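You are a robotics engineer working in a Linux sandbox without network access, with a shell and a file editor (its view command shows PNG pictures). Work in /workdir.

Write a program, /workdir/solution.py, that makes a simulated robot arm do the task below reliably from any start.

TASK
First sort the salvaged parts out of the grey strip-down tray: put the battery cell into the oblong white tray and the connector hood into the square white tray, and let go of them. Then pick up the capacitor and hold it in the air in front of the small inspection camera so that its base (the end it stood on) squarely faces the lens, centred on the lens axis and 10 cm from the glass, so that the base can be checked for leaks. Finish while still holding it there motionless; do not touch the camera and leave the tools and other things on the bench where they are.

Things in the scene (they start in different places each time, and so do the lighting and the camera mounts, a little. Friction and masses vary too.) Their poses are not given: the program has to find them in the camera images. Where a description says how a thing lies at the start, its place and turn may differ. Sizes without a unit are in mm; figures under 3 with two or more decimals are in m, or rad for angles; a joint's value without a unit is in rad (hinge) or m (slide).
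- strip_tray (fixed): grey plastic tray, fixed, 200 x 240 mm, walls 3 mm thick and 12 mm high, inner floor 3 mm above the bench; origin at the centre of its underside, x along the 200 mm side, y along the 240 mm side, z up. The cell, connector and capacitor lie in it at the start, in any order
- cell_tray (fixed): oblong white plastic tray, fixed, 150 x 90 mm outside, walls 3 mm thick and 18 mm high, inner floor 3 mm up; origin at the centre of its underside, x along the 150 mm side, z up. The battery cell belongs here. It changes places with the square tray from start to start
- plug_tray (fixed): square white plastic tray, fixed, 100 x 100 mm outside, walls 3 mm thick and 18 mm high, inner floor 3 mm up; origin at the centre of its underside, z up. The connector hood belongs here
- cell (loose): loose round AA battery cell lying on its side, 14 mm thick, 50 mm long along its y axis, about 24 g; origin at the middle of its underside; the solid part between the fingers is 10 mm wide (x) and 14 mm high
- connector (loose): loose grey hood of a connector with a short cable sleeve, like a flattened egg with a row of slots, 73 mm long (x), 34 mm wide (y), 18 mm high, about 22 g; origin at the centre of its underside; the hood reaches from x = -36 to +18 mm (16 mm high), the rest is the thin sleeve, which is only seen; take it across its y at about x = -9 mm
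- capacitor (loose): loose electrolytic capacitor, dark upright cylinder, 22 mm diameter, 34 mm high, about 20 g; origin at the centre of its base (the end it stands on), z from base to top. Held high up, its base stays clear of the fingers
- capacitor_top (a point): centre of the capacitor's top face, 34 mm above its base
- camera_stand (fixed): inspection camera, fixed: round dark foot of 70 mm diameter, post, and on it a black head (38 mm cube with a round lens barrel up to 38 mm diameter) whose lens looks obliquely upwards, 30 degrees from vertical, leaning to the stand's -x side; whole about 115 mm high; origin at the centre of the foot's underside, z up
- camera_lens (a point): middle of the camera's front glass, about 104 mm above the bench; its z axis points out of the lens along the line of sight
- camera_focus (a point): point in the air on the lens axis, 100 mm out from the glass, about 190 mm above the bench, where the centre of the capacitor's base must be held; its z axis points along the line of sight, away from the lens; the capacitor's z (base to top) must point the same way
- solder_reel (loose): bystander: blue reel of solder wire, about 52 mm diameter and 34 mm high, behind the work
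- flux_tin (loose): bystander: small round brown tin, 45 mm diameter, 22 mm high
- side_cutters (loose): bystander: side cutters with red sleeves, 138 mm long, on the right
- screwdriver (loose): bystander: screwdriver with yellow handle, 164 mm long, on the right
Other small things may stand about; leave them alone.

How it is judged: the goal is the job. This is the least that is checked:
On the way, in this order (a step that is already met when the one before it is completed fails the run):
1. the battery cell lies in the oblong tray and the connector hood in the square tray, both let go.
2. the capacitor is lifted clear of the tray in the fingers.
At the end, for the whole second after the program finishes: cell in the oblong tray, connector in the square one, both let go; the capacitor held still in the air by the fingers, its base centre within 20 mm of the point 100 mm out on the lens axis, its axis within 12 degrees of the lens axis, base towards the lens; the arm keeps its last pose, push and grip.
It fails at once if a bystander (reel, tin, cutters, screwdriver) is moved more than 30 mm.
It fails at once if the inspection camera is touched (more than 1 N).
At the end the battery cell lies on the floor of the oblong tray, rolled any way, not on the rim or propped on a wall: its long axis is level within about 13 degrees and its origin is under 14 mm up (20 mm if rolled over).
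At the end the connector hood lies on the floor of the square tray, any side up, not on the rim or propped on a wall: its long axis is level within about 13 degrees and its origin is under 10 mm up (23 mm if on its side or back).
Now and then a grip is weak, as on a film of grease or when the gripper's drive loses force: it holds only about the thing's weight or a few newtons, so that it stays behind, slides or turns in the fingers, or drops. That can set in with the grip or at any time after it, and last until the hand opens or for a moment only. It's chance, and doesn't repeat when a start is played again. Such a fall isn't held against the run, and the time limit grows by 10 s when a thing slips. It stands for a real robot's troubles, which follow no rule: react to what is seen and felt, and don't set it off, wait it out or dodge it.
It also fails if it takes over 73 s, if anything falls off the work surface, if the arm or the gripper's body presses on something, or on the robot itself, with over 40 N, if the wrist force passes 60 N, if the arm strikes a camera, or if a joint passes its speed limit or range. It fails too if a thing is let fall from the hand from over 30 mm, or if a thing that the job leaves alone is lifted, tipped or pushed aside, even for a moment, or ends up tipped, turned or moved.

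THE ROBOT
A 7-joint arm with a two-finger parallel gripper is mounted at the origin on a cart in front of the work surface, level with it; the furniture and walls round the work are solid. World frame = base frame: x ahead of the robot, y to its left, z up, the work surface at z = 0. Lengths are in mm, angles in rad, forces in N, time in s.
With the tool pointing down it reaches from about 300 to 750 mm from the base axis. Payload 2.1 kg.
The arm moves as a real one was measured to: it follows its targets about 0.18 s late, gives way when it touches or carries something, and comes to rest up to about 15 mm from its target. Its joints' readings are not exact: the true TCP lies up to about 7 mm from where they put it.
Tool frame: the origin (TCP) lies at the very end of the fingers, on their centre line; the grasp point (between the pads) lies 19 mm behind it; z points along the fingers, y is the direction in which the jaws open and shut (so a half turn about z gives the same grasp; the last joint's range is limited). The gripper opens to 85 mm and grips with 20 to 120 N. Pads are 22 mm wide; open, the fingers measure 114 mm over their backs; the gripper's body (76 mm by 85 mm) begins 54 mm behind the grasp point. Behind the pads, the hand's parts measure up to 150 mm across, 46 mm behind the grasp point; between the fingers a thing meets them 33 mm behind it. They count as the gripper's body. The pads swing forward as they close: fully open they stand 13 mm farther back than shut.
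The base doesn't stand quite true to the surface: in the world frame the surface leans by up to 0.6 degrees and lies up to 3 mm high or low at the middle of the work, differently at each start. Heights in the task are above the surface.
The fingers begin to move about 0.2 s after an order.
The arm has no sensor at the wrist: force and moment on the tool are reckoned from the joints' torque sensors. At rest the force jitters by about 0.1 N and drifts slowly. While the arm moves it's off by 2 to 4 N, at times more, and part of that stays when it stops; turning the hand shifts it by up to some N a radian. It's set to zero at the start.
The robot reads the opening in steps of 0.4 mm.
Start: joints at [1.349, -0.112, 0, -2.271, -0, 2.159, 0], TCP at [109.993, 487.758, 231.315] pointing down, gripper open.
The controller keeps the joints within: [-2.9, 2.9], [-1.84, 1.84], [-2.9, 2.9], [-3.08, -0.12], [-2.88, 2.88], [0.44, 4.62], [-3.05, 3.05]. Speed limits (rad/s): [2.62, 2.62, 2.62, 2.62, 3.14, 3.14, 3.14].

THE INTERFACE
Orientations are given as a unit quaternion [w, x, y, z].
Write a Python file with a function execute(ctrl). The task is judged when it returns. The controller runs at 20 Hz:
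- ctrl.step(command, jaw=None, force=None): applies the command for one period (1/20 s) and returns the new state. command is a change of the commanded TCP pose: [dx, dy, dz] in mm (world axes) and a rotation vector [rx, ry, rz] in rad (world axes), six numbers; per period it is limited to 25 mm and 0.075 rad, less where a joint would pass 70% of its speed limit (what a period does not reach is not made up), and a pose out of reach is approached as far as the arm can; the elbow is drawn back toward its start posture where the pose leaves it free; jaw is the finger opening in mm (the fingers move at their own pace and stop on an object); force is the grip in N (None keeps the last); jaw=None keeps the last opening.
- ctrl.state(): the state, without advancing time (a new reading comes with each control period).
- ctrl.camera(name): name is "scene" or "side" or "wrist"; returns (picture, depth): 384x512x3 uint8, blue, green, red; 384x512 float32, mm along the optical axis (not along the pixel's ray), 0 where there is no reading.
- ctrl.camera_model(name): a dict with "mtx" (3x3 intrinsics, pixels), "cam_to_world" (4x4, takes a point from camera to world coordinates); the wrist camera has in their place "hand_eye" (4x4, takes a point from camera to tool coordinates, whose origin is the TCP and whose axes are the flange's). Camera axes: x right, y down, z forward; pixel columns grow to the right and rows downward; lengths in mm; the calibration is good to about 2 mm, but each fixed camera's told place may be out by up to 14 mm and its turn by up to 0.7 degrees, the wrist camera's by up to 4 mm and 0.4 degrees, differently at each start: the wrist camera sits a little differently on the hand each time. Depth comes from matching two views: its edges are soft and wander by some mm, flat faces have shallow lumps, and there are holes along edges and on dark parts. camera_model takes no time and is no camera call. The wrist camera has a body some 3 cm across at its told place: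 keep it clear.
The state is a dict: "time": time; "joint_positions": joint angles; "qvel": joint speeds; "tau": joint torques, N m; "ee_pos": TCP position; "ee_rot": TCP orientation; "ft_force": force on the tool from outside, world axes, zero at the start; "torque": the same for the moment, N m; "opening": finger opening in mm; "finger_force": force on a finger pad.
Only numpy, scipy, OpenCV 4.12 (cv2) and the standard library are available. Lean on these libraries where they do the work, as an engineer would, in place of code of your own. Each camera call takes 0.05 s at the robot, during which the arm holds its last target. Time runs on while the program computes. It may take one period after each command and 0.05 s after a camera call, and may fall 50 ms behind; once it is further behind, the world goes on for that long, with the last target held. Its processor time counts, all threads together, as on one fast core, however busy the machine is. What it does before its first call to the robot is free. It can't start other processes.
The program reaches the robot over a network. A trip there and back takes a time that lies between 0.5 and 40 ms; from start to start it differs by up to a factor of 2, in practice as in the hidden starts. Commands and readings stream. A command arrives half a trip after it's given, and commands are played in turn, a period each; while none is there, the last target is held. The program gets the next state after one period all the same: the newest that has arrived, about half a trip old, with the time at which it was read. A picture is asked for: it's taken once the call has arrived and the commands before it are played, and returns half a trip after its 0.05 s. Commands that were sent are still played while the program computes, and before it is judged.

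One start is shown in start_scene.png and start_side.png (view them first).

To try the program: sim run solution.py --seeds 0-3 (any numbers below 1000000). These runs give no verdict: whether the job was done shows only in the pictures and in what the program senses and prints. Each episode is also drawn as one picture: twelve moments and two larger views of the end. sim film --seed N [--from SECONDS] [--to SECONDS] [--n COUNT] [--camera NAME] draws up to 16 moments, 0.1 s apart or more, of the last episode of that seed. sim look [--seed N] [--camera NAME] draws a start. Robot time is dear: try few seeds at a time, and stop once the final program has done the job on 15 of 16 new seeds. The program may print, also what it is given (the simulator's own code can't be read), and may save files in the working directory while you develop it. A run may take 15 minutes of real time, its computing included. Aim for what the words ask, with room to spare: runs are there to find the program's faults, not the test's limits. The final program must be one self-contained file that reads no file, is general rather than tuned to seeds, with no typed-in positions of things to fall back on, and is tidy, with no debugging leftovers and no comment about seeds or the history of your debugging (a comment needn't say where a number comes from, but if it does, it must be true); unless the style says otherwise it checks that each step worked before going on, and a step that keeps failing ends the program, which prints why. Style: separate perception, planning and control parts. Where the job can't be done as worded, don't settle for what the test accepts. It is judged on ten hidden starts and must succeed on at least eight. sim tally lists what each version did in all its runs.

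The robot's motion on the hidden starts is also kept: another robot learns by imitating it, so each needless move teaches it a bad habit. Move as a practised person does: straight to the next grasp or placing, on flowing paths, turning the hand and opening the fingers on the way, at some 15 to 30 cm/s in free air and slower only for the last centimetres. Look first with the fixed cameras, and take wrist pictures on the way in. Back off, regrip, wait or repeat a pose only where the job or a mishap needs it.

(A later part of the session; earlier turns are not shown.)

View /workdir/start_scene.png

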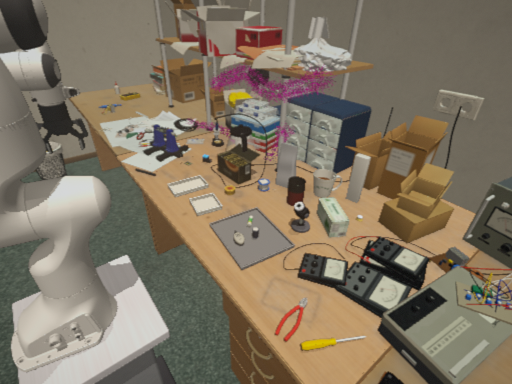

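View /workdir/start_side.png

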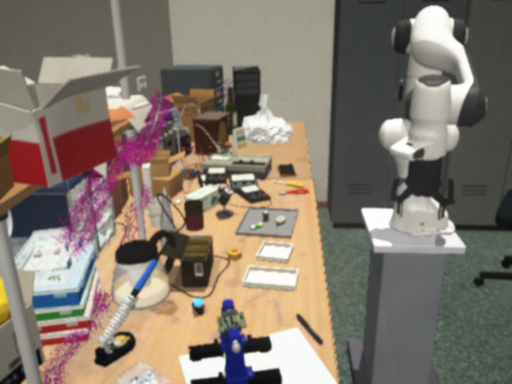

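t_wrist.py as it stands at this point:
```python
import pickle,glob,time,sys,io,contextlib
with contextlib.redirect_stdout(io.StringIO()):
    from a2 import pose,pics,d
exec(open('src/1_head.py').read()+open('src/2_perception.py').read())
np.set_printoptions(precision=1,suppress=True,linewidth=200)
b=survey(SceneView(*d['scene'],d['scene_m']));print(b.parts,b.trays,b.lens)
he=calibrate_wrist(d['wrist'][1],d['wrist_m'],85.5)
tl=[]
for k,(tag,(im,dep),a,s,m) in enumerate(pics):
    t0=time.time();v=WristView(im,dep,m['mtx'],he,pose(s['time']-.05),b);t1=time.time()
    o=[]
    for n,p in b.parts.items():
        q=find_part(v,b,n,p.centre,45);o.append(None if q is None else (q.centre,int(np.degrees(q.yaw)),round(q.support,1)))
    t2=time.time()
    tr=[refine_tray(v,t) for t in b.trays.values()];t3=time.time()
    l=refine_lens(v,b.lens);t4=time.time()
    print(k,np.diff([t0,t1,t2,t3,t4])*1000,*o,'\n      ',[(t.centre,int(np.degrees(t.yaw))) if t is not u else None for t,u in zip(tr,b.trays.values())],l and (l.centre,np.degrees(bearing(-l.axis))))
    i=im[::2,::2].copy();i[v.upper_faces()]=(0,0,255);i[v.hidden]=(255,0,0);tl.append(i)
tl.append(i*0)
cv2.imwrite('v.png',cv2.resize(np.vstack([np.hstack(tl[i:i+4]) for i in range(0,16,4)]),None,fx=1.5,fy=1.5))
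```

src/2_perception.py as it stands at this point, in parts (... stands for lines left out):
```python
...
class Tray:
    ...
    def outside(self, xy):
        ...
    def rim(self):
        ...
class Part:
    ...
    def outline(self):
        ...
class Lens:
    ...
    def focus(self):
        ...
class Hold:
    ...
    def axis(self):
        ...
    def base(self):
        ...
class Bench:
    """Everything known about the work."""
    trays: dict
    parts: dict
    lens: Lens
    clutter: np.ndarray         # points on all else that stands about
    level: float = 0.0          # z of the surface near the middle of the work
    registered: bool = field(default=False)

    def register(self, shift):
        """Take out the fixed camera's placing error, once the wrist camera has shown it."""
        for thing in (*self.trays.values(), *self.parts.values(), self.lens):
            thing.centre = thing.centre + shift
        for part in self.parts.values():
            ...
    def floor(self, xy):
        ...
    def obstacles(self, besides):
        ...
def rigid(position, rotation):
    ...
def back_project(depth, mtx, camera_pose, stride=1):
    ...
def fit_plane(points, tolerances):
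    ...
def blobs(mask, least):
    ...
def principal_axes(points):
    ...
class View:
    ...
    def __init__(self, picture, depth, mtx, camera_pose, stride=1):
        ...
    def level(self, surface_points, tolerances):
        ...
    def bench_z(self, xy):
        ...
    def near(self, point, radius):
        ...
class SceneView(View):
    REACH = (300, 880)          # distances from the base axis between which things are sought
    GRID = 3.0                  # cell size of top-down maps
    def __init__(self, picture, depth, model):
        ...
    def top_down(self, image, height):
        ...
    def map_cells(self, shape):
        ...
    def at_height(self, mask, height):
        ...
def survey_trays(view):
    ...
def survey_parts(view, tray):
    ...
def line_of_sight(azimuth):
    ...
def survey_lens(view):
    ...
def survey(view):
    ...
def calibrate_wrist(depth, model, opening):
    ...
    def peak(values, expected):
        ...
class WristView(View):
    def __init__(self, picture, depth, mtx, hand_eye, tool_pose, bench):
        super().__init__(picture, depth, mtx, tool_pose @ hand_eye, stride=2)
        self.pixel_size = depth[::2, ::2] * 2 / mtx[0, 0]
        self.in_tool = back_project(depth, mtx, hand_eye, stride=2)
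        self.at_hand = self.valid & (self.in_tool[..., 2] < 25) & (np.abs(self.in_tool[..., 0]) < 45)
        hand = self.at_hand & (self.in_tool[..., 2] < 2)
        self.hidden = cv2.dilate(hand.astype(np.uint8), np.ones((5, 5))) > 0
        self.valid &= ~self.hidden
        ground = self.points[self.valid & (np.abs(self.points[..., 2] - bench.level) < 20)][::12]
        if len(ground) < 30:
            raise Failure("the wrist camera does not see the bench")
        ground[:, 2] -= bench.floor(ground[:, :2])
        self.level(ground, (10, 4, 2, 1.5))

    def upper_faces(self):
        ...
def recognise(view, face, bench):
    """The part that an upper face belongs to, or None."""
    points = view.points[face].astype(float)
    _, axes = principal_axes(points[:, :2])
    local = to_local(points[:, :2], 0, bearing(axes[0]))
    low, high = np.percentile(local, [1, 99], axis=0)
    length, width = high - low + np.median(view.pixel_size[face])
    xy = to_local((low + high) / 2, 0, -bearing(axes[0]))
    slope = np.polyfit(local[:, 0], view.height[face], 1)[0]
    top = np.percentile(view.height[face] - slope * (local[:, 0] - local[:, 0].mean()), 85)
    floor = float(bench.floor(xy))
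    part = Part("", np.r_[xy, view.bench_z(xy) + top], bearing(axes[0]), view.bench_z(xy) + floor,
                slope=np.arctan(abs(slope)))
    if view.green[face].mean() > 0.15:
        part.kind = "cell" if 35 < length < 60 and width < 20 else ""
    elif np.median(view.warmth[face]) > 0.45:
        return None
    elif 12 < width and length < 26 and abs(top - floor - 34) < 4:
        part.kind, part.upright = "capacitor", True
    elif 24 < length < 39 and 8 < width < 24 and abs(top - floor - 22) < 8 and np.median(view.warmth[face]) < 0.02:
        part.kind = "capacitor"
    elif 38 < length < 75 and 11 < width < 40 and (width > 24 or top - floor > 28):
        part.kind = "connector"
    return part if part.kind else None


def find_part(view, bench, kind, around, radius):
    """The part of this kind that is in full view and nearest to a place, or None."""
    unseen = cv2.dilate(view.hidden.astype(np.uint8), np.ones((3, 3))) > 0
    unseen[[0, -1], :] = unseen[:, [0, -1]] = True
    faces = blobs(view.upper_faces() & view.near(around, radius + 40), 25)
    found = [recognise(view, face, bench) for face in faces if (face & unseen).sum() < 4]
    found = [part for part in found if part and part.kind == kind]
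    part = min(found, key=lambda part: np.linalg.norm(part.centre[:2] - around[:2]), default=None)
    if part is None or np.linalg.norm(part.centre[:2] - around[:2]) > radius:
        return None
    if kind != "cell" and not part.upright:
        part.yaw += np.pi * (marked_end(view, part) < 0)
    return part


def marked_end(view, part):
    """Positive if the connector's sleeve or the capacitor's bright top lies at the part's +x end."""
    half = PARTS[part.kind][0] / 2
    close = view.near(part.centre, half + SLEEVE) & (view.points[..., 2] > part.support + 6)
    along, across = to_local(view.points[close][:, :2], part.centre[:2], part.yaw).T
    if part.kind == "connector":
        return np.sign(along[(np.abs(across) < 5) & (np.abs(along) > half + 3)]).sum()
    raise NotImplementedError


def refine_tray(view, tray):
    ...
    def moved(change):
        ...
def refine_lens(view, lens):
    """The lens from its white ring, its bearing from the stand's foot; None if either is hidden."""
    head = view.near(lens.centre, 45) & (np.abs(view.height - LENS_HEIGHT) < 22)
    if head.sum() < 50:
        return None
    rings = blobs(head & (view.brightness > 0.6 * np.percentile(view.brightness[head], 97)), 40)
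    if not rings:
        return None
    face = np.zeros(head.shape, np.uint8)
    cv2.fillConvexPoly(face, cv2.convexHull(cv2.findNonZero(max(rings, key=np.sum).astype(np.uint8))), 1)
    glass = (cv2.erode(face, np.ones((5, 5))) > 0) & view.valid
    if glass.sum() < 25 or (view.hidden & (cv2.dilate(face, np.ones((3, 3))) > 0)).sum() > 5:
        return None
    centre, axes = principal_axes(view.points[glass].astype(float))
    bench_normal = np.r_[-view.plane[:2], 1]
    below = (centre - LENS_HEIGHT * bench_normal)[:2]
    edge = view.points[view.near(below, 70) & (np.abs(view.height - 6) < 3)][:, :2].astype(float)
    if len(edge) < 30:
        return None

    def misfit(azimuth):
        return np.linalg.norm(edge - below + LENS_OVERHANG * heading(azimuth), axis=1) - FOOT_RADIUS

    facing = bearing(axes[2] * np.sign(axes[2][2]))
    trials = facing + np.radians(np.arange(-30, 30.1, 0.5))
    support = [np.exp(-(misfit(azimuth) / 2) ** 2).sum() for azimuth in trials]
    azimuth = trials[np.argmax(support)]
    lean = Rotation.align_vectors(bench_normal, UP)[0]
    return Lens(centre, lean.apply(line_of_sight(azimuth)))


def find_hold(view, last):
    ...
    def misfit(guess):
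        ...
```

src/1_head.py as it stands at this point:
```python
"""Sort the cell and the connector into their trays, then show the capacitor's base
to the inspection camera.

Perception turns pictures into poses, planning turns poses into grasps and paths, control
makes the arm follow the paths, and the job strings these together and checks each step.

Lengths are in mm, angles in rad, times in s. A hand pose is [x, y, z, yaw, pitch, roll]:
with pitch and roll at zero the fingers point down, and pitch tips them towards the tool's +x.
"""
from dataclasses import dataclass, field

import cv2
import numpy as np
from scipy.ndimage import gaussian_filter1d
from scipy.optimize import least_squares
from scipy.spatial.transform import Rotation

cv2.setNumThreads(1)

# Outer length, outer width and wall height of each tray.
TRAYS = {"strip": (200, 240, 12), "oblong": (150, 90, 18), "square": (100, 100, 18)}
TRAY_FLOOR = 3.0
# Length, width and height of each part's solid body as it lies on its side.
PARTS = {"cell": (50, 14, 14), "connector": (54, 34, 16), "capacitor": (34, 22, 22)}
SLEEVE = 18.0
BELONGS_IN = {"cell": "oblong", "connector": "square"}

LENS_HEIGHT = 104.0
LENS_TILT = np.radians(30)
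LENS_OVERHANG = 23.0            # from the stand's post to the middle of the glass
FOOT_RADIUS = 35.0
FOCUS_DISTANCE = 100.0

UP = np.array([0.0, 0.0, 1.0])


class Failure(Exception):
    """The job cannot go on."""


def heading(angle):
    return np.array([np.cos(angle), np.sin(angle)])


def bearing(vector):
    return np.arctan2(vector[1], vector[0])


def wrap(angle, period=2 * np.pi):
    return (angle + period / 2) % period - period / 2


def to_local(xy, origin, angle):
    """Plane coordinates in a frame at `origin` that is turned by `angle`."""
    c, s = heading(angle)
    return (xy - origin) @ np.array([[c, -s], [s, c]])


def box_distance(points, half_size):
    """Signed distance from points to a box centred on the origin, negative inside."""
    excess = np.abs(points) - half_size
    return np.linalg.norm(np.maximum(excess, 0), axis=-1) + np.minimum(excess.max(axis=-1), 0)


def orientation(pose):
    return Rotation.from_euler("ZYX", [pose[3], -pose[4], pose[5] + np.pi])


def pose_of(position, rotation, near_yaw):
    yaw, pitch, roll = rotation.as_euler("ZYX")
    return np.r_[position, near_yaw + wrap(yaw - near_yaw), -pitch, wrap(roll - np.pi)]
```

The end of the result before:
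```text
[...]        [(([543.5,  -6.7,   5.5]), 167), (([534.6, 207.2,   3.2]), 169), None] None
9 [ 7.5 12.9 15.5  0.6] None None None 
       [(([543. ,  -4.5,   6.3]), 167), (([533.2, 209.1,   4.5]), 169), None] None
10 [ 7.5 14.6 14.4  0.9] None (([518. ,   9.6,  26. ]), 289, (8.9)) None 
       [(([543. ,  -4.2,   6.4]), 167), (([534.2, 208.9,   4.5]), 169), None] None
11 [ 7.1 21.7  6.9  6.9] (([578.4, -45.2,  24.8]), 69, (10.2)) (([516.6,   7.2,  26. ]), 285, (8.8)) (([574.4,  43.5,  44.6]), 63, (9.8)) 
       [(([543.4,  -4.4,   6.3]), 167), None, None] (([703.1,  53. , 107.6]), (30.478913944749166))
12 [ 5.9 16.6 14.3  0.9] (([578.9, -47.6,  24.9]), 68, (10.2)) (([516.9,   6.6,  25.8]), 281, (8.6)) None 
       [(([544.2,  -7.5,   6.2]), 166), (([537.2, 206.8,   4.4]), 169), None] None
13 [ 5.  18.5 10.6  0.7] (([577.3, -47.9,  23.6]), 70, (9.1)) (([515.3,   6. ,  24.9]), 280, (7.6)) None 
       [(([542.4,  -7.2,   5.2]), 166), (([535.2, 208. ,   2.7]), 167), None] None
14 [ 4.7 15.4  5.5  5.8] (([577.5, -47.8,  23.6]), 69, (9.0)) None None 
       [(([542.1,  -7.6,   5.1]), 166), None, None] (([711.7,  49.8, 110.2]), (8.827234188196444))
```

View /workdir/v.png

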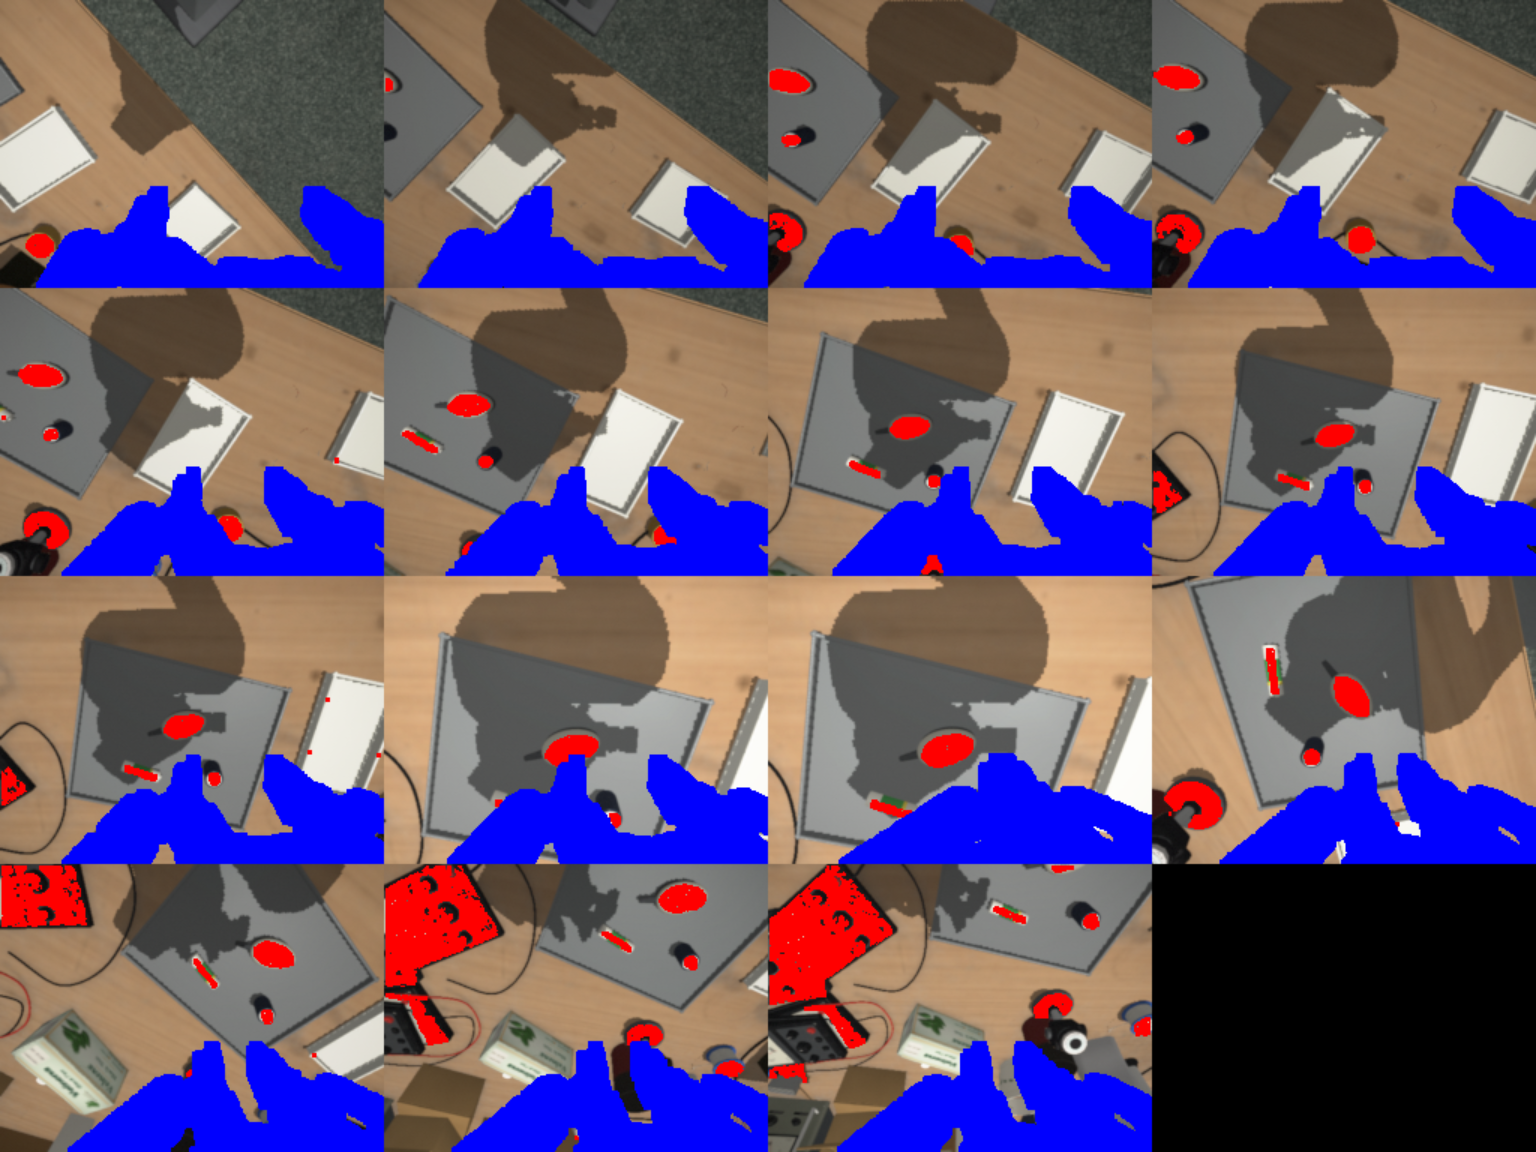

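```bash
cd /workdir; python3 - <<'E'
s=open('src/2_perception.py').read()
a=s.index('def find_part(view'); b=s.index('def marked_end')
s=s[:a]+'''def find_parts(view, bench, around, radius):
    """The parts in full view within a circle, by kind; of look-alikes, the nearest to its last place."""
    found = {}
    for face in blobs(view.upper_faces() & view.near(around, radius), 15):
        part = recognise(view, face, bench) if (face & view.fringe).sum() < 4 else None
        if part:
            found.setdefault(part.kind, []).append(part)
    return {kind: min(parts, key=lambda part: np.linalg.norm(part.centre - bench.parts[kind].centre))
            for kind, parts in found.items()}


def lies_flat_in(view, tray, kind):
    """Whether something as high as the part, and nothing higher, is seen on the tray's floor."""
    inside = view.near(tray.centre, 90)
    inside[inside] = tray.outside(view.points[inside][:, :2]) < -5
    rise = view.height[inside] - TRAY_FLOOR - PARTS[kind][2]
    area = view.pixel_size[inside] ** 2
    return area[np.abs(rise) < 4].sum() > 200 and area[(rise > 4) & (rise < 25)].sum() < 60


'''+s[b:]
s=s.replace('''        part.kind = "connector"
    return part if part.kind else None''','''        part.kind = "connector"
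    if part.kind in ("connector", "capacitor") and not part.upright and marked_end(view, part) < 0:
        part.yaw += np.pi
    return part if part.kind else None''')
s=s.replace("elif 12 < width and length < 26","elif 8 < width and length < 26")
s=s.replace('''        self.valid &= ~self.hidden
''','''        self.fringe = cv2.dilate(hand.astype(np.uint8), np.ones((7, 7)), borderValue=1) > 0
        self.valid &= ~self.hidden
''')
s=s.replace("(view.hidden & (cv2.dilate(face, np.ones((3, 3))) > 0)).sum() > 5","(view.fringe & (face > 0)).sum() > 5")
s=s.replace("    raise NotImplementedError\n","    return 1\n")
s=s.replace("    registered: bool = field(default=False)","    registered: bool = False")
open('src/2_perception.py','w').write(s)
s=open('src/1_head.py').read().replace("dataclass, field","dataclass");open('src/1_head.py','w').write(s)
E
cat > src/3_planning.py <<'E'
# ======================================================================================
# Planning
# ======================================================================================

CRUISE_HEIGHT = 95.0            # of the fingertips above the bench between trays
CRUISE_SPEED = 270.0
TURN_RATE = 1.2
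TIP_GAP = 2.5                   # left between the fingertips and the surface in a low grasp
BASE_OVERHANG = 12.0            # how far the capacitor's base sticks out of the fingers
PAD_HALF_WIDTH = 11.0
STEEPEST_PITCH = np.radians(55)


class Path:
    """The hand's planned pose over time: a sum of smooth strokes, which may overlap, so that
    one move flows into the next and a goal can be corrected on the way."""

    def __init__(self, pose):
        self.origin = pose
        self.ramps = np.zeros((0, 8))       # start, duration, change of the six rates
        self.end = 0.0

    def at(self, time):
        """Pose and its rate of change."""
        duration, change = self.ramps[:, 1], self.ramps[:, 2:]
        phase = (time - self.ramps[:, 0]) / duration
        u = np.clip(phase, 0, 1)
        travel = duration * (u ** 3 - u ** 4 / 2 + np.maximum(phase - 1, 0))
        return self.origin + travel @ change, (3 * u ** 2 - 2 * u ** 3) @ change

    @property
    def goal(self):
        return self.at(self.end)[0]

    def stroke(self, change, start, ease_in, steady, ease_out):
        """Add a move that speeds up, runs steadily and slows down; returns when it ends."""
        rate = change / (ease_in / 2 + steady + ease_out / 2)
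        slowing = start + ease_in + steady
        self.ramps = np.vstack([self.ramps, np.r_[start, ease_in, rate], np.r_[slowing, ease_out, -rate]])
        self.end = max(self.end, slowing + ease_out)
        return slowing + ease_out

    def steer(self, goal, now, deadline=0.0):
        """Bend the rest of the path to a corrected goal."""
        change = goal - self.goal
        half = max(0.2 + np.linalg.norm(change[:3]) / 150, np.abs(change[3:]).max() / 0.6, (deadline - now) / 2)
        self.stroke(change, now, half, 0, half)

    def brake(self, now, duration=0.35):
        self.origin, rate = self.at(now)
        self.ramps = np.array([np.r_[now - 1, 1, rate], np.r_[now, duration, -rate]])
        self.origin = self.origin - rate / 2
        self.end = now + duration

    def rise(self, z, now):
        height = max(z - self.goal[2], 0)
        return self.stroke(height * np.eye(6)[2], now, 0.4, max(height / 200 - 0.55, 0), 0.7)

    def cross(self, goal, now, least=0.0):
        """Move level and turn the hand towards the goal; returns the time of arrival."""
        change = goal - self.goal
        change[2] = 0
        span = max(np.linalg.norm(change[:2]) / CRUISE_SPEED, np.linalg.norm(change[3:]) / TURN_RATE, least / 2, 0.1)
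        ease = min(0.6, np.sqrt(0.6 * span))
        return self.stroke(change, now, ease, max(span - ease, 0), ease)

    def swoop(self, goal, now):
        """Go across and down onto the goal, the last centimetres slowly and straight down;
        returns the time at which the hand is over it."""
        over = self.cross(goal, now)
        drop = self.goal[2] - goal[2]
        early = max(drop - CRUISE_HEIGHT, 0)
        if early:
            glide = max(over - now, 1.0) / 2
            self.stroke(-early * np.eye(6)[2], now + 0.2, glide, 0, glide)
        self.stroke((early - drop) * np.eye(6)[2], max(over - 0.45, now), 0.45, 0, 0.8)
        return over


@dataclass
class Grasp:
    """A way to take a part, stated relative to the part so that it follows a better sighting."""
    turn: float                 # hand yaw less the part's; the hand yaw itself for a standing capacitor
    width: float
    opening: float
    pitch: float = 0.0
    shift: float = 0.0          # of the hand along its own x

    def pose(self, part, near_yaw):
        if part.upright:
            yaw, z = self.turn, part.support + BASE_OVERHANG
        else:
            yaw = near_yaw + wrap(part.yaw + self.turn - near_yaw, np.pi)
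            z = max(part.support + TIP_GAP, part.centre[2] - 20) + PAD_HALF_WIDTH * abs(np.sin(self.pitch))
        return np.r_[part.centre[:2] + self.shift * heading(yaw), z, yaw, self.pitch, 0]


def clearance(pose, opening, obstacles):
    """Least distance from the hand, modelled as a stack of boxes, to the obstacle points."""
    finger = opening / 2
    boxes = np.array([                      # centre and half size in tool coordinates
        [0, 0, -10, 11, finger + 8, 10], [0, 0, -30, 14, finger + 18, 10], [0, 0, -50, 20, finger + 32, 10],
        [0, 0, -90, 20, 72, 30], [0, 0, -120, 38, 43, 47], [-68, 24, -142, 20, 20, 20], [0, 0, -230, 60, 60, 70]])
    close = obstacles[np.linalg.norm(obstacles[:, :2] - pose[:2], axis=1) < 115 + 250 * abs(np.sin(pose[4]))]
    local = orientation(pose).inv().apply(close - pose[:3])
    return box_distance(local[:, None] - boxes[:, :3], boxes[:, 3:]).min(initial=50)


def within_reach(pose):
    """Whether the arm's wrist can get to where this pose needs it, with some bend to spare."""
    fingers = orientation(pose).apply(UP)
    reach = pose[:3] - (TOOL_LENGTH + LINKS[6][1]) * fingers - LINKS[0][1] * UP
    along = reach @ fingers
    return np.hypot(along, np.linalg.norm(reach - along * fingers) - LINKS[6][0]) < 700


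def pose_cost(pose, opening, obstacles, from_yaw):
    """Little turning, a last joint near its middle and room round the hand make a pose cheap."""
    twist = abs(pose[3] - bearing(pose))
    if twist > 2.5 or not within_reach(pose):
        return np.inf
    room = clearance(pose, opening, obstacles)
    if room < 0.5:
        return np.inf
    return abs(pose[3] - from_yaw) + 0.6 * twist + 0.3 * max(10 - room, 0)


def grasp_options(part, final_yaw):
    """Grasps with the cost of preferring each, the plain ones first."""
    length, width, _ = PARTS[part.kind]
    if part.upright:
        return [(abs(turn) * 1.2, Grasp(final_yaw + turn, width, width + 28))
                for turn in np.radians([0, 20, -20, 45, -45, 70, -70, 90, -90])]
    options = []
    for margin, cost in ((26, 0), (18, 0.7), (11, 1.5)):
        for turn in (0, np.pi):
            if part.kind == "capacitor":
                towards_top = np.cos(turn)
                options.append((cost, Grasp(turn, width, width + margin, -towards_top * np.pi / 4, -4 * towards_top)))
                options.append((cost + 5, Grasp(turn, width, width + margin)))
            else:
                options.append((cost, Grasp(turn, width, width + margin)))
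    for turn in (0, np.pi):
        options += [(3, Grasp(turn, width, width + 14, shift=shift)) for shift in (-10, 10)]
        options += [(7, Grasp(turn + np.pi / 2, length, length + 14, shift=shift))
                    for shift in (0, -8, 8) if part.kind == "cell"]
    return options


def choose_grasp(bench, kind, from_yaw):
    """The cheapest grasp as (cost, grasp, pose)."""
    part, obstacles = bench.parts[kind], bench.obstacles(besides=kind)
    obstacles = obstacles[np.linalg.norm(obstacles[:, :2] - part.centre[:2], axis=1) < 300]
    best = (np.inf, None, None)
    for preference, grasp in sorted(grasp_options(part, bearing(-bench.lens.axis)), key=lambda option: option[0]):
        if preference >= best[0]:
            break
        radial = bearing(part.centre)
        pose = grasp.pose(part, radial + wrap(part.yaw + grasp.turn - radial))
        cost = preference + pose_cost(pose, grasp.opening, obstacles, from_yaw)
        if cost < best[0]:
            best = (cost, grasp, pose)
    return best


def choose_yaw(pose_at, opening, obstacles, from_yaw):
    """The yaw nearest to the present one that leaves room round the hand."""
    best = (np.inf, None)
    for turn in sorted(np.radians(np.arange(-120, 121, 15)), key=abs):
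        if 0.4 * abs(turn) + 0.6 * abs(from_yaw - bearing(pose_at(from_yaw))) >= best[0]:
            break
        best = min(best, (pose_cost(pose_at(from_yaw + turn), opening, obstacles, from_yaw), from_yaw + turn),
                   key=lambda option: option[0])
    if best[1] is None:
        raise Failure("there is no room for the hand where the part must go")
    return best[1]


def placing_pose(tray, grip_height, overhang, yaw):
    """Lay a part, whose middle is at `overhang` in the hand's level frame, in the tray's middle."""
    return np.r_[tray.centre[:2] - to_local(overhang, 0, -yaw), tray.centre[2] + TRAY_FLOOR + grip_height + 0.5, yaw, 0, 0]


def setting_down_pose(tray, hold, yaw):
    """Stand the held capacitor in the tray, or lay it there if it is too far turned for that."""
    pitch = hold.angle if abs(hold.angle) < STEEPEST_PITCH else hold.angle - np.sign(hold.angle) * np.pi / 2
    length, diameter, _ = PARTS["capacitor"]
    pose = np.r_[tray.centre + TRAY_FLOOR * UP, yaw, pitch, 0]
    half_height = length / 2 if pitch == hold.angle else diameter / 2
    pose[2] += max(half_height + 0.5 - orientation(pose).apply(hold.centre)[2], 1 + PAD_HALF_WIDTH * abs(np.sin(pitch)))
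    return pose


def showing_pose(lens, hold, near_pose):
    """Put the capacitor's base at the focus and its axis on the line of sight, turning least."""
    rotation = orientation(near_pose)
    rotation = Rotation.align_vectors(lens.axis, rotation.apply(hold.axis))[0] * rotation
    return pose_of(lens.focus - rotation.apply(hold.base), rotation, near_pose[3])


E
cat > src/4_control.py <<'E'
# ======================================================================================
# Control
# ======================================================================================

PERIOD = 0.05
# Modified Denavit-Hartenberg parameters (a, d, alpha) of the arm.
LINKS = [(0, 333, 0), (0, 0, -np.pi / 2), (0, 316, np.pi / 2), (82.5, 0, np.pi / 2),
         (-82.5, 384, -np.pi / 2), (0, 0, np.pi / 2), (88, 107, np.pi / 2)]
TOOL_LENGTH = 173.4
GRIP_FORCE = 40.0


def jacobian(joints, tcp):
    """TCP velocity and spin, in world axes, per unit rate of each joint."""
    frame, frames = np.eye(4), []
    for (a, d, alpha), angle in zip(LINKS, joints):
        (ca, sa), (c, s) = heading(alpha), heading(angle)
        frame = frame @ [[c, -s, 0, a], [s * ca, c * ca, -sa, -sa * d], [s * sa, c * sa, ca, ca * d], [0, 0, 0, 1]]
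        frames.append(frame)
    axes, origins = np.array(frames)[:, :3, 2], np.array(frames)[:, :3, 3]
    return np.vstack([np.cross(axes, tcp - origins).T, axes.T])


def twist_between(start, end):
    """The shift and rotation vector from one (position, rotation) to another."""
    return np.r_[end[0] - start[0], (end[1] * start[1].inv()).as_rotvec()]


def twisted(place, twist):
    return place[0] + twist[:3], Rotation.from_rotvec(twist[3:]) * place[1]


def place_of(pose):
    return pose[:3], orientation(pose)


def measured_place(state):
    return state["ee_pos"], Rotation.from_quat(state["ee_rot"], scalar_first=True)


class Arm:
    """Makes the hand follow a Path, making up for the arm's lag and its joints' friction."""
    DELAY = 0.10                # from a command to its first effect
    LAG = 0.12                  # time constant of the response after that
    FRICTION = np.array([2, 17, 2, 19, 14, 11, 16]) * 1e-3     # target offset that just moves each joint
    GAIN, INTEGRAL_GAIN = 0.4, 2.5
    DEAD_BAND = np.array([0.4] * 3 + [0.003] * 3)
    MOST_TRIM = np.array([12.0] * 3 + [0.04] * 3)
    MOST_JOINT_STEP = 0.62 * PERIOD * np.array([2.62] * 4 + [3.14] * 3)

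    def __init__(self, ctrl):
        self.ctrl = ctrl
        self.state = ctrl.state()
        self.target = measured_place(self.state)
        self.path = Path(pose_of(*self.target, bearing(self.target[0])))
        self.now = 0.0
        self.jaw = self.state["opening"]
        self.error, self.trim, self.friction = np.zeros((3, 6))

    def step(self, lead=0.0, integrate=True):
        """Play one period of the path, aiming `lead` further ahead than usual."""
        measured = measured_place(self.state)
        matrix = jacobian(self.state["joint_positions"], measured[0])
        inverse = np.linalg.pinv(matrix)
        self.error = twist_between(measured, place_of(self.path.at(self.now - self.DELAY)[0]))
        felt = self.error - np.clip(self.error, -self.DEAD_BAND, self.DEAD_BAND)
        pose, rate = self.path.at(self.now + lead)
        velocity = twist_between(place_of(pose), place_of(pose + 0.01 * rate)) / 0.01
        friction = matrix @ (self.FRICTION * np.tanh(inverse @ (velocity + 2.5 * felt) / 0.025))
        self.friction += 0.6 * (friction - self.friction)
        if integrate:
            change = self.INTEGRAL_GAIN * PERIOD * np.clip(felt, -self.MOST_TRIM / 3, self.MOST_TRIM / 3)
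            self.trim = np.clip(self.trim + change, -self.MOST_TRIM, self.MOST_TRIM)
        aim = twisted(place_of(pose), self.LAG * velocity + self.friction + self.trim + self.GAIN * felt)
        command = twist_between(self.target, aim)
        command /= max(1, np.linalg.norm(command[:3]) / 24, np.linalg.norm(command[3:]) / 0.072,
                       np.max(np.abs(inverse @ command) / self.MOST_JOINT_STEP))
        self.target = twisted(self.target, command)
        self.update(self.ctrl.step(command, jaw=self.jaw, force=GRIP_FORCE))

    def update(self, state):
        """Take in a new state; the path waits if much time has gone by without commands."""
        self.now += min(state["time"] - self.state["time"], 2 * PERIOD)
        self.state = state

    def follow(self, until, watch=None):
        """Follow the path until a time, or until `watch` returns true; tells whether it did."""
        while self.now < until:
            self.step()
            if watch and watch():
                return True
        return False

    def finish(self, watch=None, tolerance=1.5, patience=0.4):
        """Follow the path to its end and until the hand has caught up with it."""
        stopped = self.follow(self.path.end, watch)
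        while not stopped and np.linalg.norm(self.error[:3]) > tolerance and self.now < self.path.end + patience:
            stopped = self.follow(self.now + PERIOD / 2, watch)
        return stopped

    def stop_here(self):
        """Give up the rest of the path and stay where the hand is, without pressing."""
        self.path = Path(pose_of(*measured_place(self.state), self.path.at(self.now)[0][3]))
        self.path.end = self.now
        self.trim[2] = max(self.trim[2], 0)

    def wrist_picture(self):
        """Picture, depth and the tool's pose at the moment they were taken."""
        self.step(lead=PERIOD / 2)
        before = self.state
        picture, depth = self.ctrl.camera("wrist")
        self.update(self.ctrl.state())
        gap = max(self.state["time"] - before["time"], PERIOD)
        start = measured_place(before)
        place = twisted(start, (1 - PERIOD / gap) * twist_between(start, measured_place(self.state)))
        return picture, depth, rigid(*place)

    def close(self):
        """Shut the fingers until they stop; returns the opening."""
        self.jaw, ordered = 0.0, self.now
        while self.now < ordered + 1.5:
            previous = self.state["opening"]
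            self.step()
            steady = abs(self.state["opening"] - previous) < 0.5
            if steady and self.now > ordered + 0.3 and (self.state["finger_force"] > GRIP_FORCE / 2 or previous < 1):
                break
        return self.state["opening"]

    def release(self, gap):
        """Open the fingers by a gap and wait until they are clear of what they held."""
        held = self.state["opening"]
        self.jaw = min(held + gap, 85)
        return self.follow(self.now + 1.0, lambda: self.state["opening"] > held + gap / 2)


class Touch:
    """Tells when the hand is pushed upwards, by the force's change from its recent level."""
    THRESHOLD = 8.0

    def __init__(self, arm):
        self.arm, self.level = arm, arm.state["ft_force"][2]

    def __call__(self):
        push = self.arm.state["ft_force"][2] - self.level
        self.level += 0.05 * push
        return push > self.THRESHOLD


E
cat > src/5_job.py <<'E'
# ======================================================================================
# The job
# ======================================================================================

ATTEMPTS = 5


class Mishap(Exception):
    """A step went wrong in a way that can be made good; the hand holds nothing."""


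class Job:
    def __init__(self, ctrl):
        self.wrist = ctrl.camera_model("wrist")
        self.hand_eye = calibrate_wrist(ctrl.camera("wrist")[1], self.wrist, ctrl.state()["opening"])
        self.bench = survey(SceneView(*ctrl.camera("scene"), ctrl.camera_model("scene")))
        self.arm = Arm(ctrl)
        self.held_width = 0.0

    def run(self):
        yaw = self.arm.path.goal[3]
        for kind in sorted(BELONGS_IN, key=lambda kind: choose_grasp(self.bench, kind, yaw)[0]):
            self.persist(kind, self.sort)
        self.persist("capacitor", self.show)

    def persist(self, kind, task):
        for _ in range(ATTEMPTS):
            try:
                return task(kind)
            except Mishap as mishap:
                print(f"{self.arm.state['time']:.1f} s: {mishap}")
                last = mishap
            self.search(kind)
            if self.is_sorted(kind):
                return
        raise Failure(f"gave up on the {kind} after {ATTEMPTS} attempts; in the last, {last}")

    # ---- Looking ----

    def look(self):
        picture, depth, tool_pose = self.arm.wrist_picture()
        return WristView(picture, depth, self.wrist["mtx"], self.hand_eye, tool_pose, self.bench)

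    def sight(self, kind, radius=45):
        """Update the parts round this one from a wrist picture; tells whether it was among them."""
        known = self.bench.parts
        view = self.look()
        found = find_parts(view, self.bench, known[kind].centre, radius + 130)
        found = {name: part for name, part in found.items()
                 if np.linalg.norm(part.centre[:2] - known[name].centre[:2]) < (radius if name == kind else 45)}
        if found and not self.bench.registered:
            self.bench.register(np.mean([part.centre - known[name].centre for name, part in found.items()], axis=0))
        known.update(found)
        return kind in found

    def search(self, kind):
        """Find a part again after a mishap: below the hand first, then over the rest of the work."""
        arm, path, bench = self.arm, self.arm.path, self.bench
        path.brake(arm.now)
        arm.jaw = 70.0
        path.rise(bench.level + CRUISE_HEIGHT + 15, arm.now)
        arm.finish(tolerance=5)
        if self.sight(kind, radius=300):
            return
        spots = [bench.parts[kind].centre, bench.lens.focus, *(tray.centre for tray in bench.trays.values())]
        spots.sort(key=lambda spot: np.linalg.norm(spot[:2] - path.goal[:2]))
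        path.rise(bench.level + 190, arm.now)
        arm.follow(arm.now + 0.5)
        for spot in spots:
            path.cross(np.r_[spot[:2], 0, bearing(spot), 0.2, 0], arm.now)
            arm.finish(tolerance=5)
            if self.sight(kind, radius=700):
                return
        raise Failure(f"the {kind} is lost: it is nowhere to be seen")

    def is_sorted(self, kind):
        part = self.bench.parts[kind]
        return (kind in BELONGS_IN and part.slope < np.radians(7)
                and self.bench.trays[BELONGS_IN[kind]].outside(part.outline()[:, :2]).max() < 3
                and part.centre[2] - part.support < PARTS[kind][1] + 4)

    # ---- Picking and placing ----

    def pick(self, kind):
        """Swoop on a part, correcting the aim from wrist pictures, and grip it; returns the hand's pose."""
        arm, path, bench = self.arm, self.arm.path, self.bench
        _, grasp, goal = choose_grasp(bench, kind, path.goal[3])
        if grasp is None:
            raise Failure(f"there is no room for the fingers round the {kind}")
        over = path.swoop(goal, arm.now)
        arm.follow(min(arm.now + 0.2, over - 0.4))
        arm.jaw = grasp.opening
        seen = False
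        for moment in (over - 0.25,) if bench.registered else (over - 0.95, over - 0.55, over - 0.2):
            arm.follow(moment)
            upright = bench.parts[kind].upright
            if self.sight(kind) and bench.parts[kind].upright == upright:
                seen = True
            path.steer(grasp.pose(bench.parts[kind], path.goal[3]), arm.now, over)
        if not seen:
            raise Mishap(f"the {kind} is not where it was expected")
        goal = path.goal
        if arm.finish(Touch(arm)):
            arm.stop_here()
            if arm.path.goal[2] > goal[2] + 6:
                raise Mishap(f"the fingers came down on something beside the {kind}")
        self.held_width = arm.close()
        if not grasp.width - 7 < self.held_width < grasp.width + 5 or self.grip_is_weak():
            arm.release(14)
            raise Mishap(f"the grip on the {kind} is poor, at an opening of {self.held_width:.1f} mm")
        return arm.path.goal

    def grip_is_weak(self):
        return self.arm.state["finger_force"] < GRIP_FORCE / 4

    def guard(self, kind):
        """A watch that raises a Mishap when the fingers shut on nothing."""
        def watch():
            if self.arm.state["opening"] < self.held_width / 2:
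                self.bench.parts[kind].centre[:2] = self.arm.state["ee_pos"][:2]
                raise Mishap(f"the {kind} slipped out of the fingers")
        return watch

    def put_down(self, kind, tray_kind, pose_at):
        """Carry the held part to a tray, correcting the aim from a wrist picture, and let go."""
        arm, path, trays, guard = self.arm, self.arm.path, self.bench.trays, self.guard(kind)
        yaw = choose_yaw(lambda yaw: pose_at(trays[tray_kind], yaw), self.held_width + 14,
                         self.bench.obstacles(besides=kind), path.goal[3])
        over = path.swoop(pose_at(trays[tray_kind], yaw), arm.now)
        arm.follow(over - 0.35, guard)
        trays[tray_kind] = refine_tray(self.look(), trays[tray_kind])
        path.steer(pose_at(trays[tray_kind], yaw), arm.now, over)
        goal, touch = path.goal, Touch(arm)
        if arm.finish(lambda: guard() or touch()):
            arm.stop_here()
        if arm.state["ee_pos"][2] > goal[2] + 28:
            raise Failure(f"something is in the way of the {kind} above the {tray_kind} tray")
        if not arm.release(14):
            raise Failure("the fingers do not open")
        self.bench.parts[kind].centre[:2] = goal[:2]

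    def lift(self, z, watch=None):
        """Start upwards, and return once the hand is clear enough to move sideways too."""
        self.arm.path.rise(z, self.arm.now)
        self.arm.follow(self.arm.now + 0.3, watch)

    def sort(self, kind):
        bench, tray_kind = self.bench, BELONGS_IN[kind]
        grip = self.pick(kind)
        part = bench.parts[kind]
        middle = part.centre[:2] + heading(part.yaw) * (SLEEVE / 2 if kind == "connector" else 0)
        overhang, grip_height = to_local(middle, grip[:2], grip[3]), grip[2] - part.support
        self.lift(bench.level + CRUISE_HEIGHT, self.guard(kind))
        self.put_down(kind, tray_kind, lambda tray, yaw: placing_pose(tray, grip_height, overhang, yaw))
        self.lift(bench.level + CRUISE_HEIGHT)
        if not lies_flat_in(self.look(), bench.trays[tray_kind], kind):
            raise Mishap(f"the {kind} is not seen lying flat in its tray")

    # ---- Showing the capacitor ----

    def show(self, kind):
        part_of = lambda: self.bench.parts[kind]
        grip = self.pick(kind)
        part = part_of()
        length, diameter, _ = PARTS[kind]
        centre = part.centre - UP * (length if part.upright else diameter) / 2
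        attitude = 0 if part.upright else np.sign(np.cos(part.yaw - grip[3])) * np.pi / 2
        self.hold = Hold(orientation(grip).inv().apply(centre - grip[:3]) * [1, 0, 1], attitude + grip[4])
        if part.upright:
            trouble = self.present(kind)
            if not trouble:
                return
        else:
            trouble = "it was lying on its side"
            self.lift(self.bench.level + CRUISE_HEIGHT, self.guard(kind))
            self.arm.follow(self.arm.now + 0.15, self.guard(kind))
            self.check_hold(self.look())
        self.put_down(kind, "strip", lambda tray, yaw: setting_down_pose(tray, self.hold, yaw))
        raise Mishap(f"the capacitor was set down for a new grip: {trouble}")

    def check_hold(self, view):
        """Update the capacitor's pose in the fingers; returns how far its base has moved."""
        last, hold = self.hold, find_hold(view, self.hold)
        if hold is None:
            raise Mishap("the capacitor is not seen between the fingers")
        self.hold = hold
        return np.linalg.norm(hold.base - last.base)

    def present(self, kind):
        """Bring the capacitor to the focus and hold it there; returns what is wrong with the grip, if anything."""
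        arm, path, bench, guard = self.arm, self.arm.path, self.bench, self.guard(kind)
        facing = np.r_[path.goal[:3], bearing(-bench.lens.axis), LENS_TILT, 0]
        goal = showing_pose(bench.lens, self.hold, facing)
        self.lift(goal[2], guard)
        path.cross(goal, arm.now, least=path.end - arm.now)
        arm.follow(path.end - 0.5, guard)
        for _ in range(10):
            view = self.look()
            slide, lens = self.check_hold(view), refine_lens(view, bench.lens)
            bench.lens = lens or bench.lens
            if self.grip_is_weak() or abs(self.hold.angle) > np.radians(20) or self.hold.base[2] > 24:
                path.brake(arm.now)
                return "it is slipping"
            hand = view.camera_pose @ np.linalg.inv(self.hand_eye)
            off_focus = np.linalg.norm((hand @ np.r_[self.hold.base, 1])[:3] - bench.lens.focus)
            off_axis = np.arccos(min(hand[:3, :3] @ self.hold.axis @ bench.lens.axis, 1))
            if lens and arm.now > path.end and slide < 1 and off_focus < 4 and off_axis < np.radians(3):
                print(f"done: the capacitor's base is seen {off_focus:.1f} mm from the focus "
                      f"and {np.degrees(off_axis):.1f} degrees from the lens axis")
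                return None
            path.steer(showing_pose(bench.lens, self.hold, path.goal), arm.now, path.end)
            arm.finish(guard)
        raise Failure("the capacitor could not be lined up with the lens")


def execute(ctrl):
    try:
        Job(ctrl).run()
    except Failure as failure:
        print(f"stopped: {failure}")
E
cat > src/dev.py <<'E'

import pickle, os, time as _time, traceback
_execute = execute
class _Rec:
    def __init__(s,c): s.c=c; s.log=[]; s.pics=[]; s.job=None
    def state(s): return s.c.state()
    def camera_model(s,n): return s.c.camera_model(n)
    def camera(s,n):
        r=s.c.camera(n); s.pics.append((n,r,s.c.state())); return r
    def step(s,cmd,jaw=None,force=None):
        a=s.job.arm; e=a.error.copy(); ref=a.path.at(a.now-a.DELAY)[0]; tr=a.trim.copy()
        st=s.c.step(cmd,jaw=jaw,force=force); s.log.append((st,np.array(cmd),jaw,e,ref,tr)); return st
def execute(ctrl):
    r=_Rec(ctrl); views=[]; job=None
    np.set_printoptions(precision=1,suppress=True,linewidth=200)
    try:
        job=r.job=Job(r); lens0=job.bench.lens.axis.copy()
        w=job.arm.wrist_picture
        def wp():
            o=w(); views.append((len(r.pics)-1,o[2],pickle.dumps(([vars(t) for t in job.bench.trays.values()],[vars(t) for t in job.bench.parts.values()],vars(job.bench.lens),job.bench.level,vars(job.hold) if getattr(job,'hold',None) else None)))); return o
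        job.arm.wrist_picture=wp
        if 'hook' in globals(): hook(job,r)
        job.run()
        print('azimuth scene/wrist',np.degrees([bearing(-lens0),bearing(-job.bench.lens.axis)]),job.hold)
    except Failure as f: print('stopped:',f)
    except Exception: print(traceback.format_exc())
    name=f"data/r{int(_time.time()*1000)%10**9}.pkl"; print(name)
    pickle.dump(dict(log=r.log,pics=r.pics,views=views,he=job and job.hand_eye,scene_m=ctrl.camera_model('scene'),wrist_m=ctrl.camera_model('wrist')),open(name,'wb'))
E
cat > build.sh <<'E'
cat src/[1-5]_*.py > solution.py; cat solution.py src/dev.py > dev.py
E
sh build.sh; sim run dev.py --seeds 0
```

```text
seed 0: ran (27.07 s, 0.71 s of it while the program computed)
  peaks (forces smoothed over 0.04 s; joint_speed as a share of its limit): {'wrist_N': 36.51, 'joint_speed': 0.45}
  printed:
    8.8 s: the cell is not seen lying flat in its tray
    16.8 s: the connector is not seen lying flat in its tray
    done: the capacitor's base is seen 2.3 mm from the focus and 1.2 degrees from the lens axis
    azimuth scene/wrist [33.1  9.2] Hold(centre=array([ 2.8,  0. , -6.3]), angle=np.float64(-0.010948772934654138))
    data/r215211065.pkl
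seed 0 drawn, picture: /workdir/pics/film_14_0.png
1 run
```

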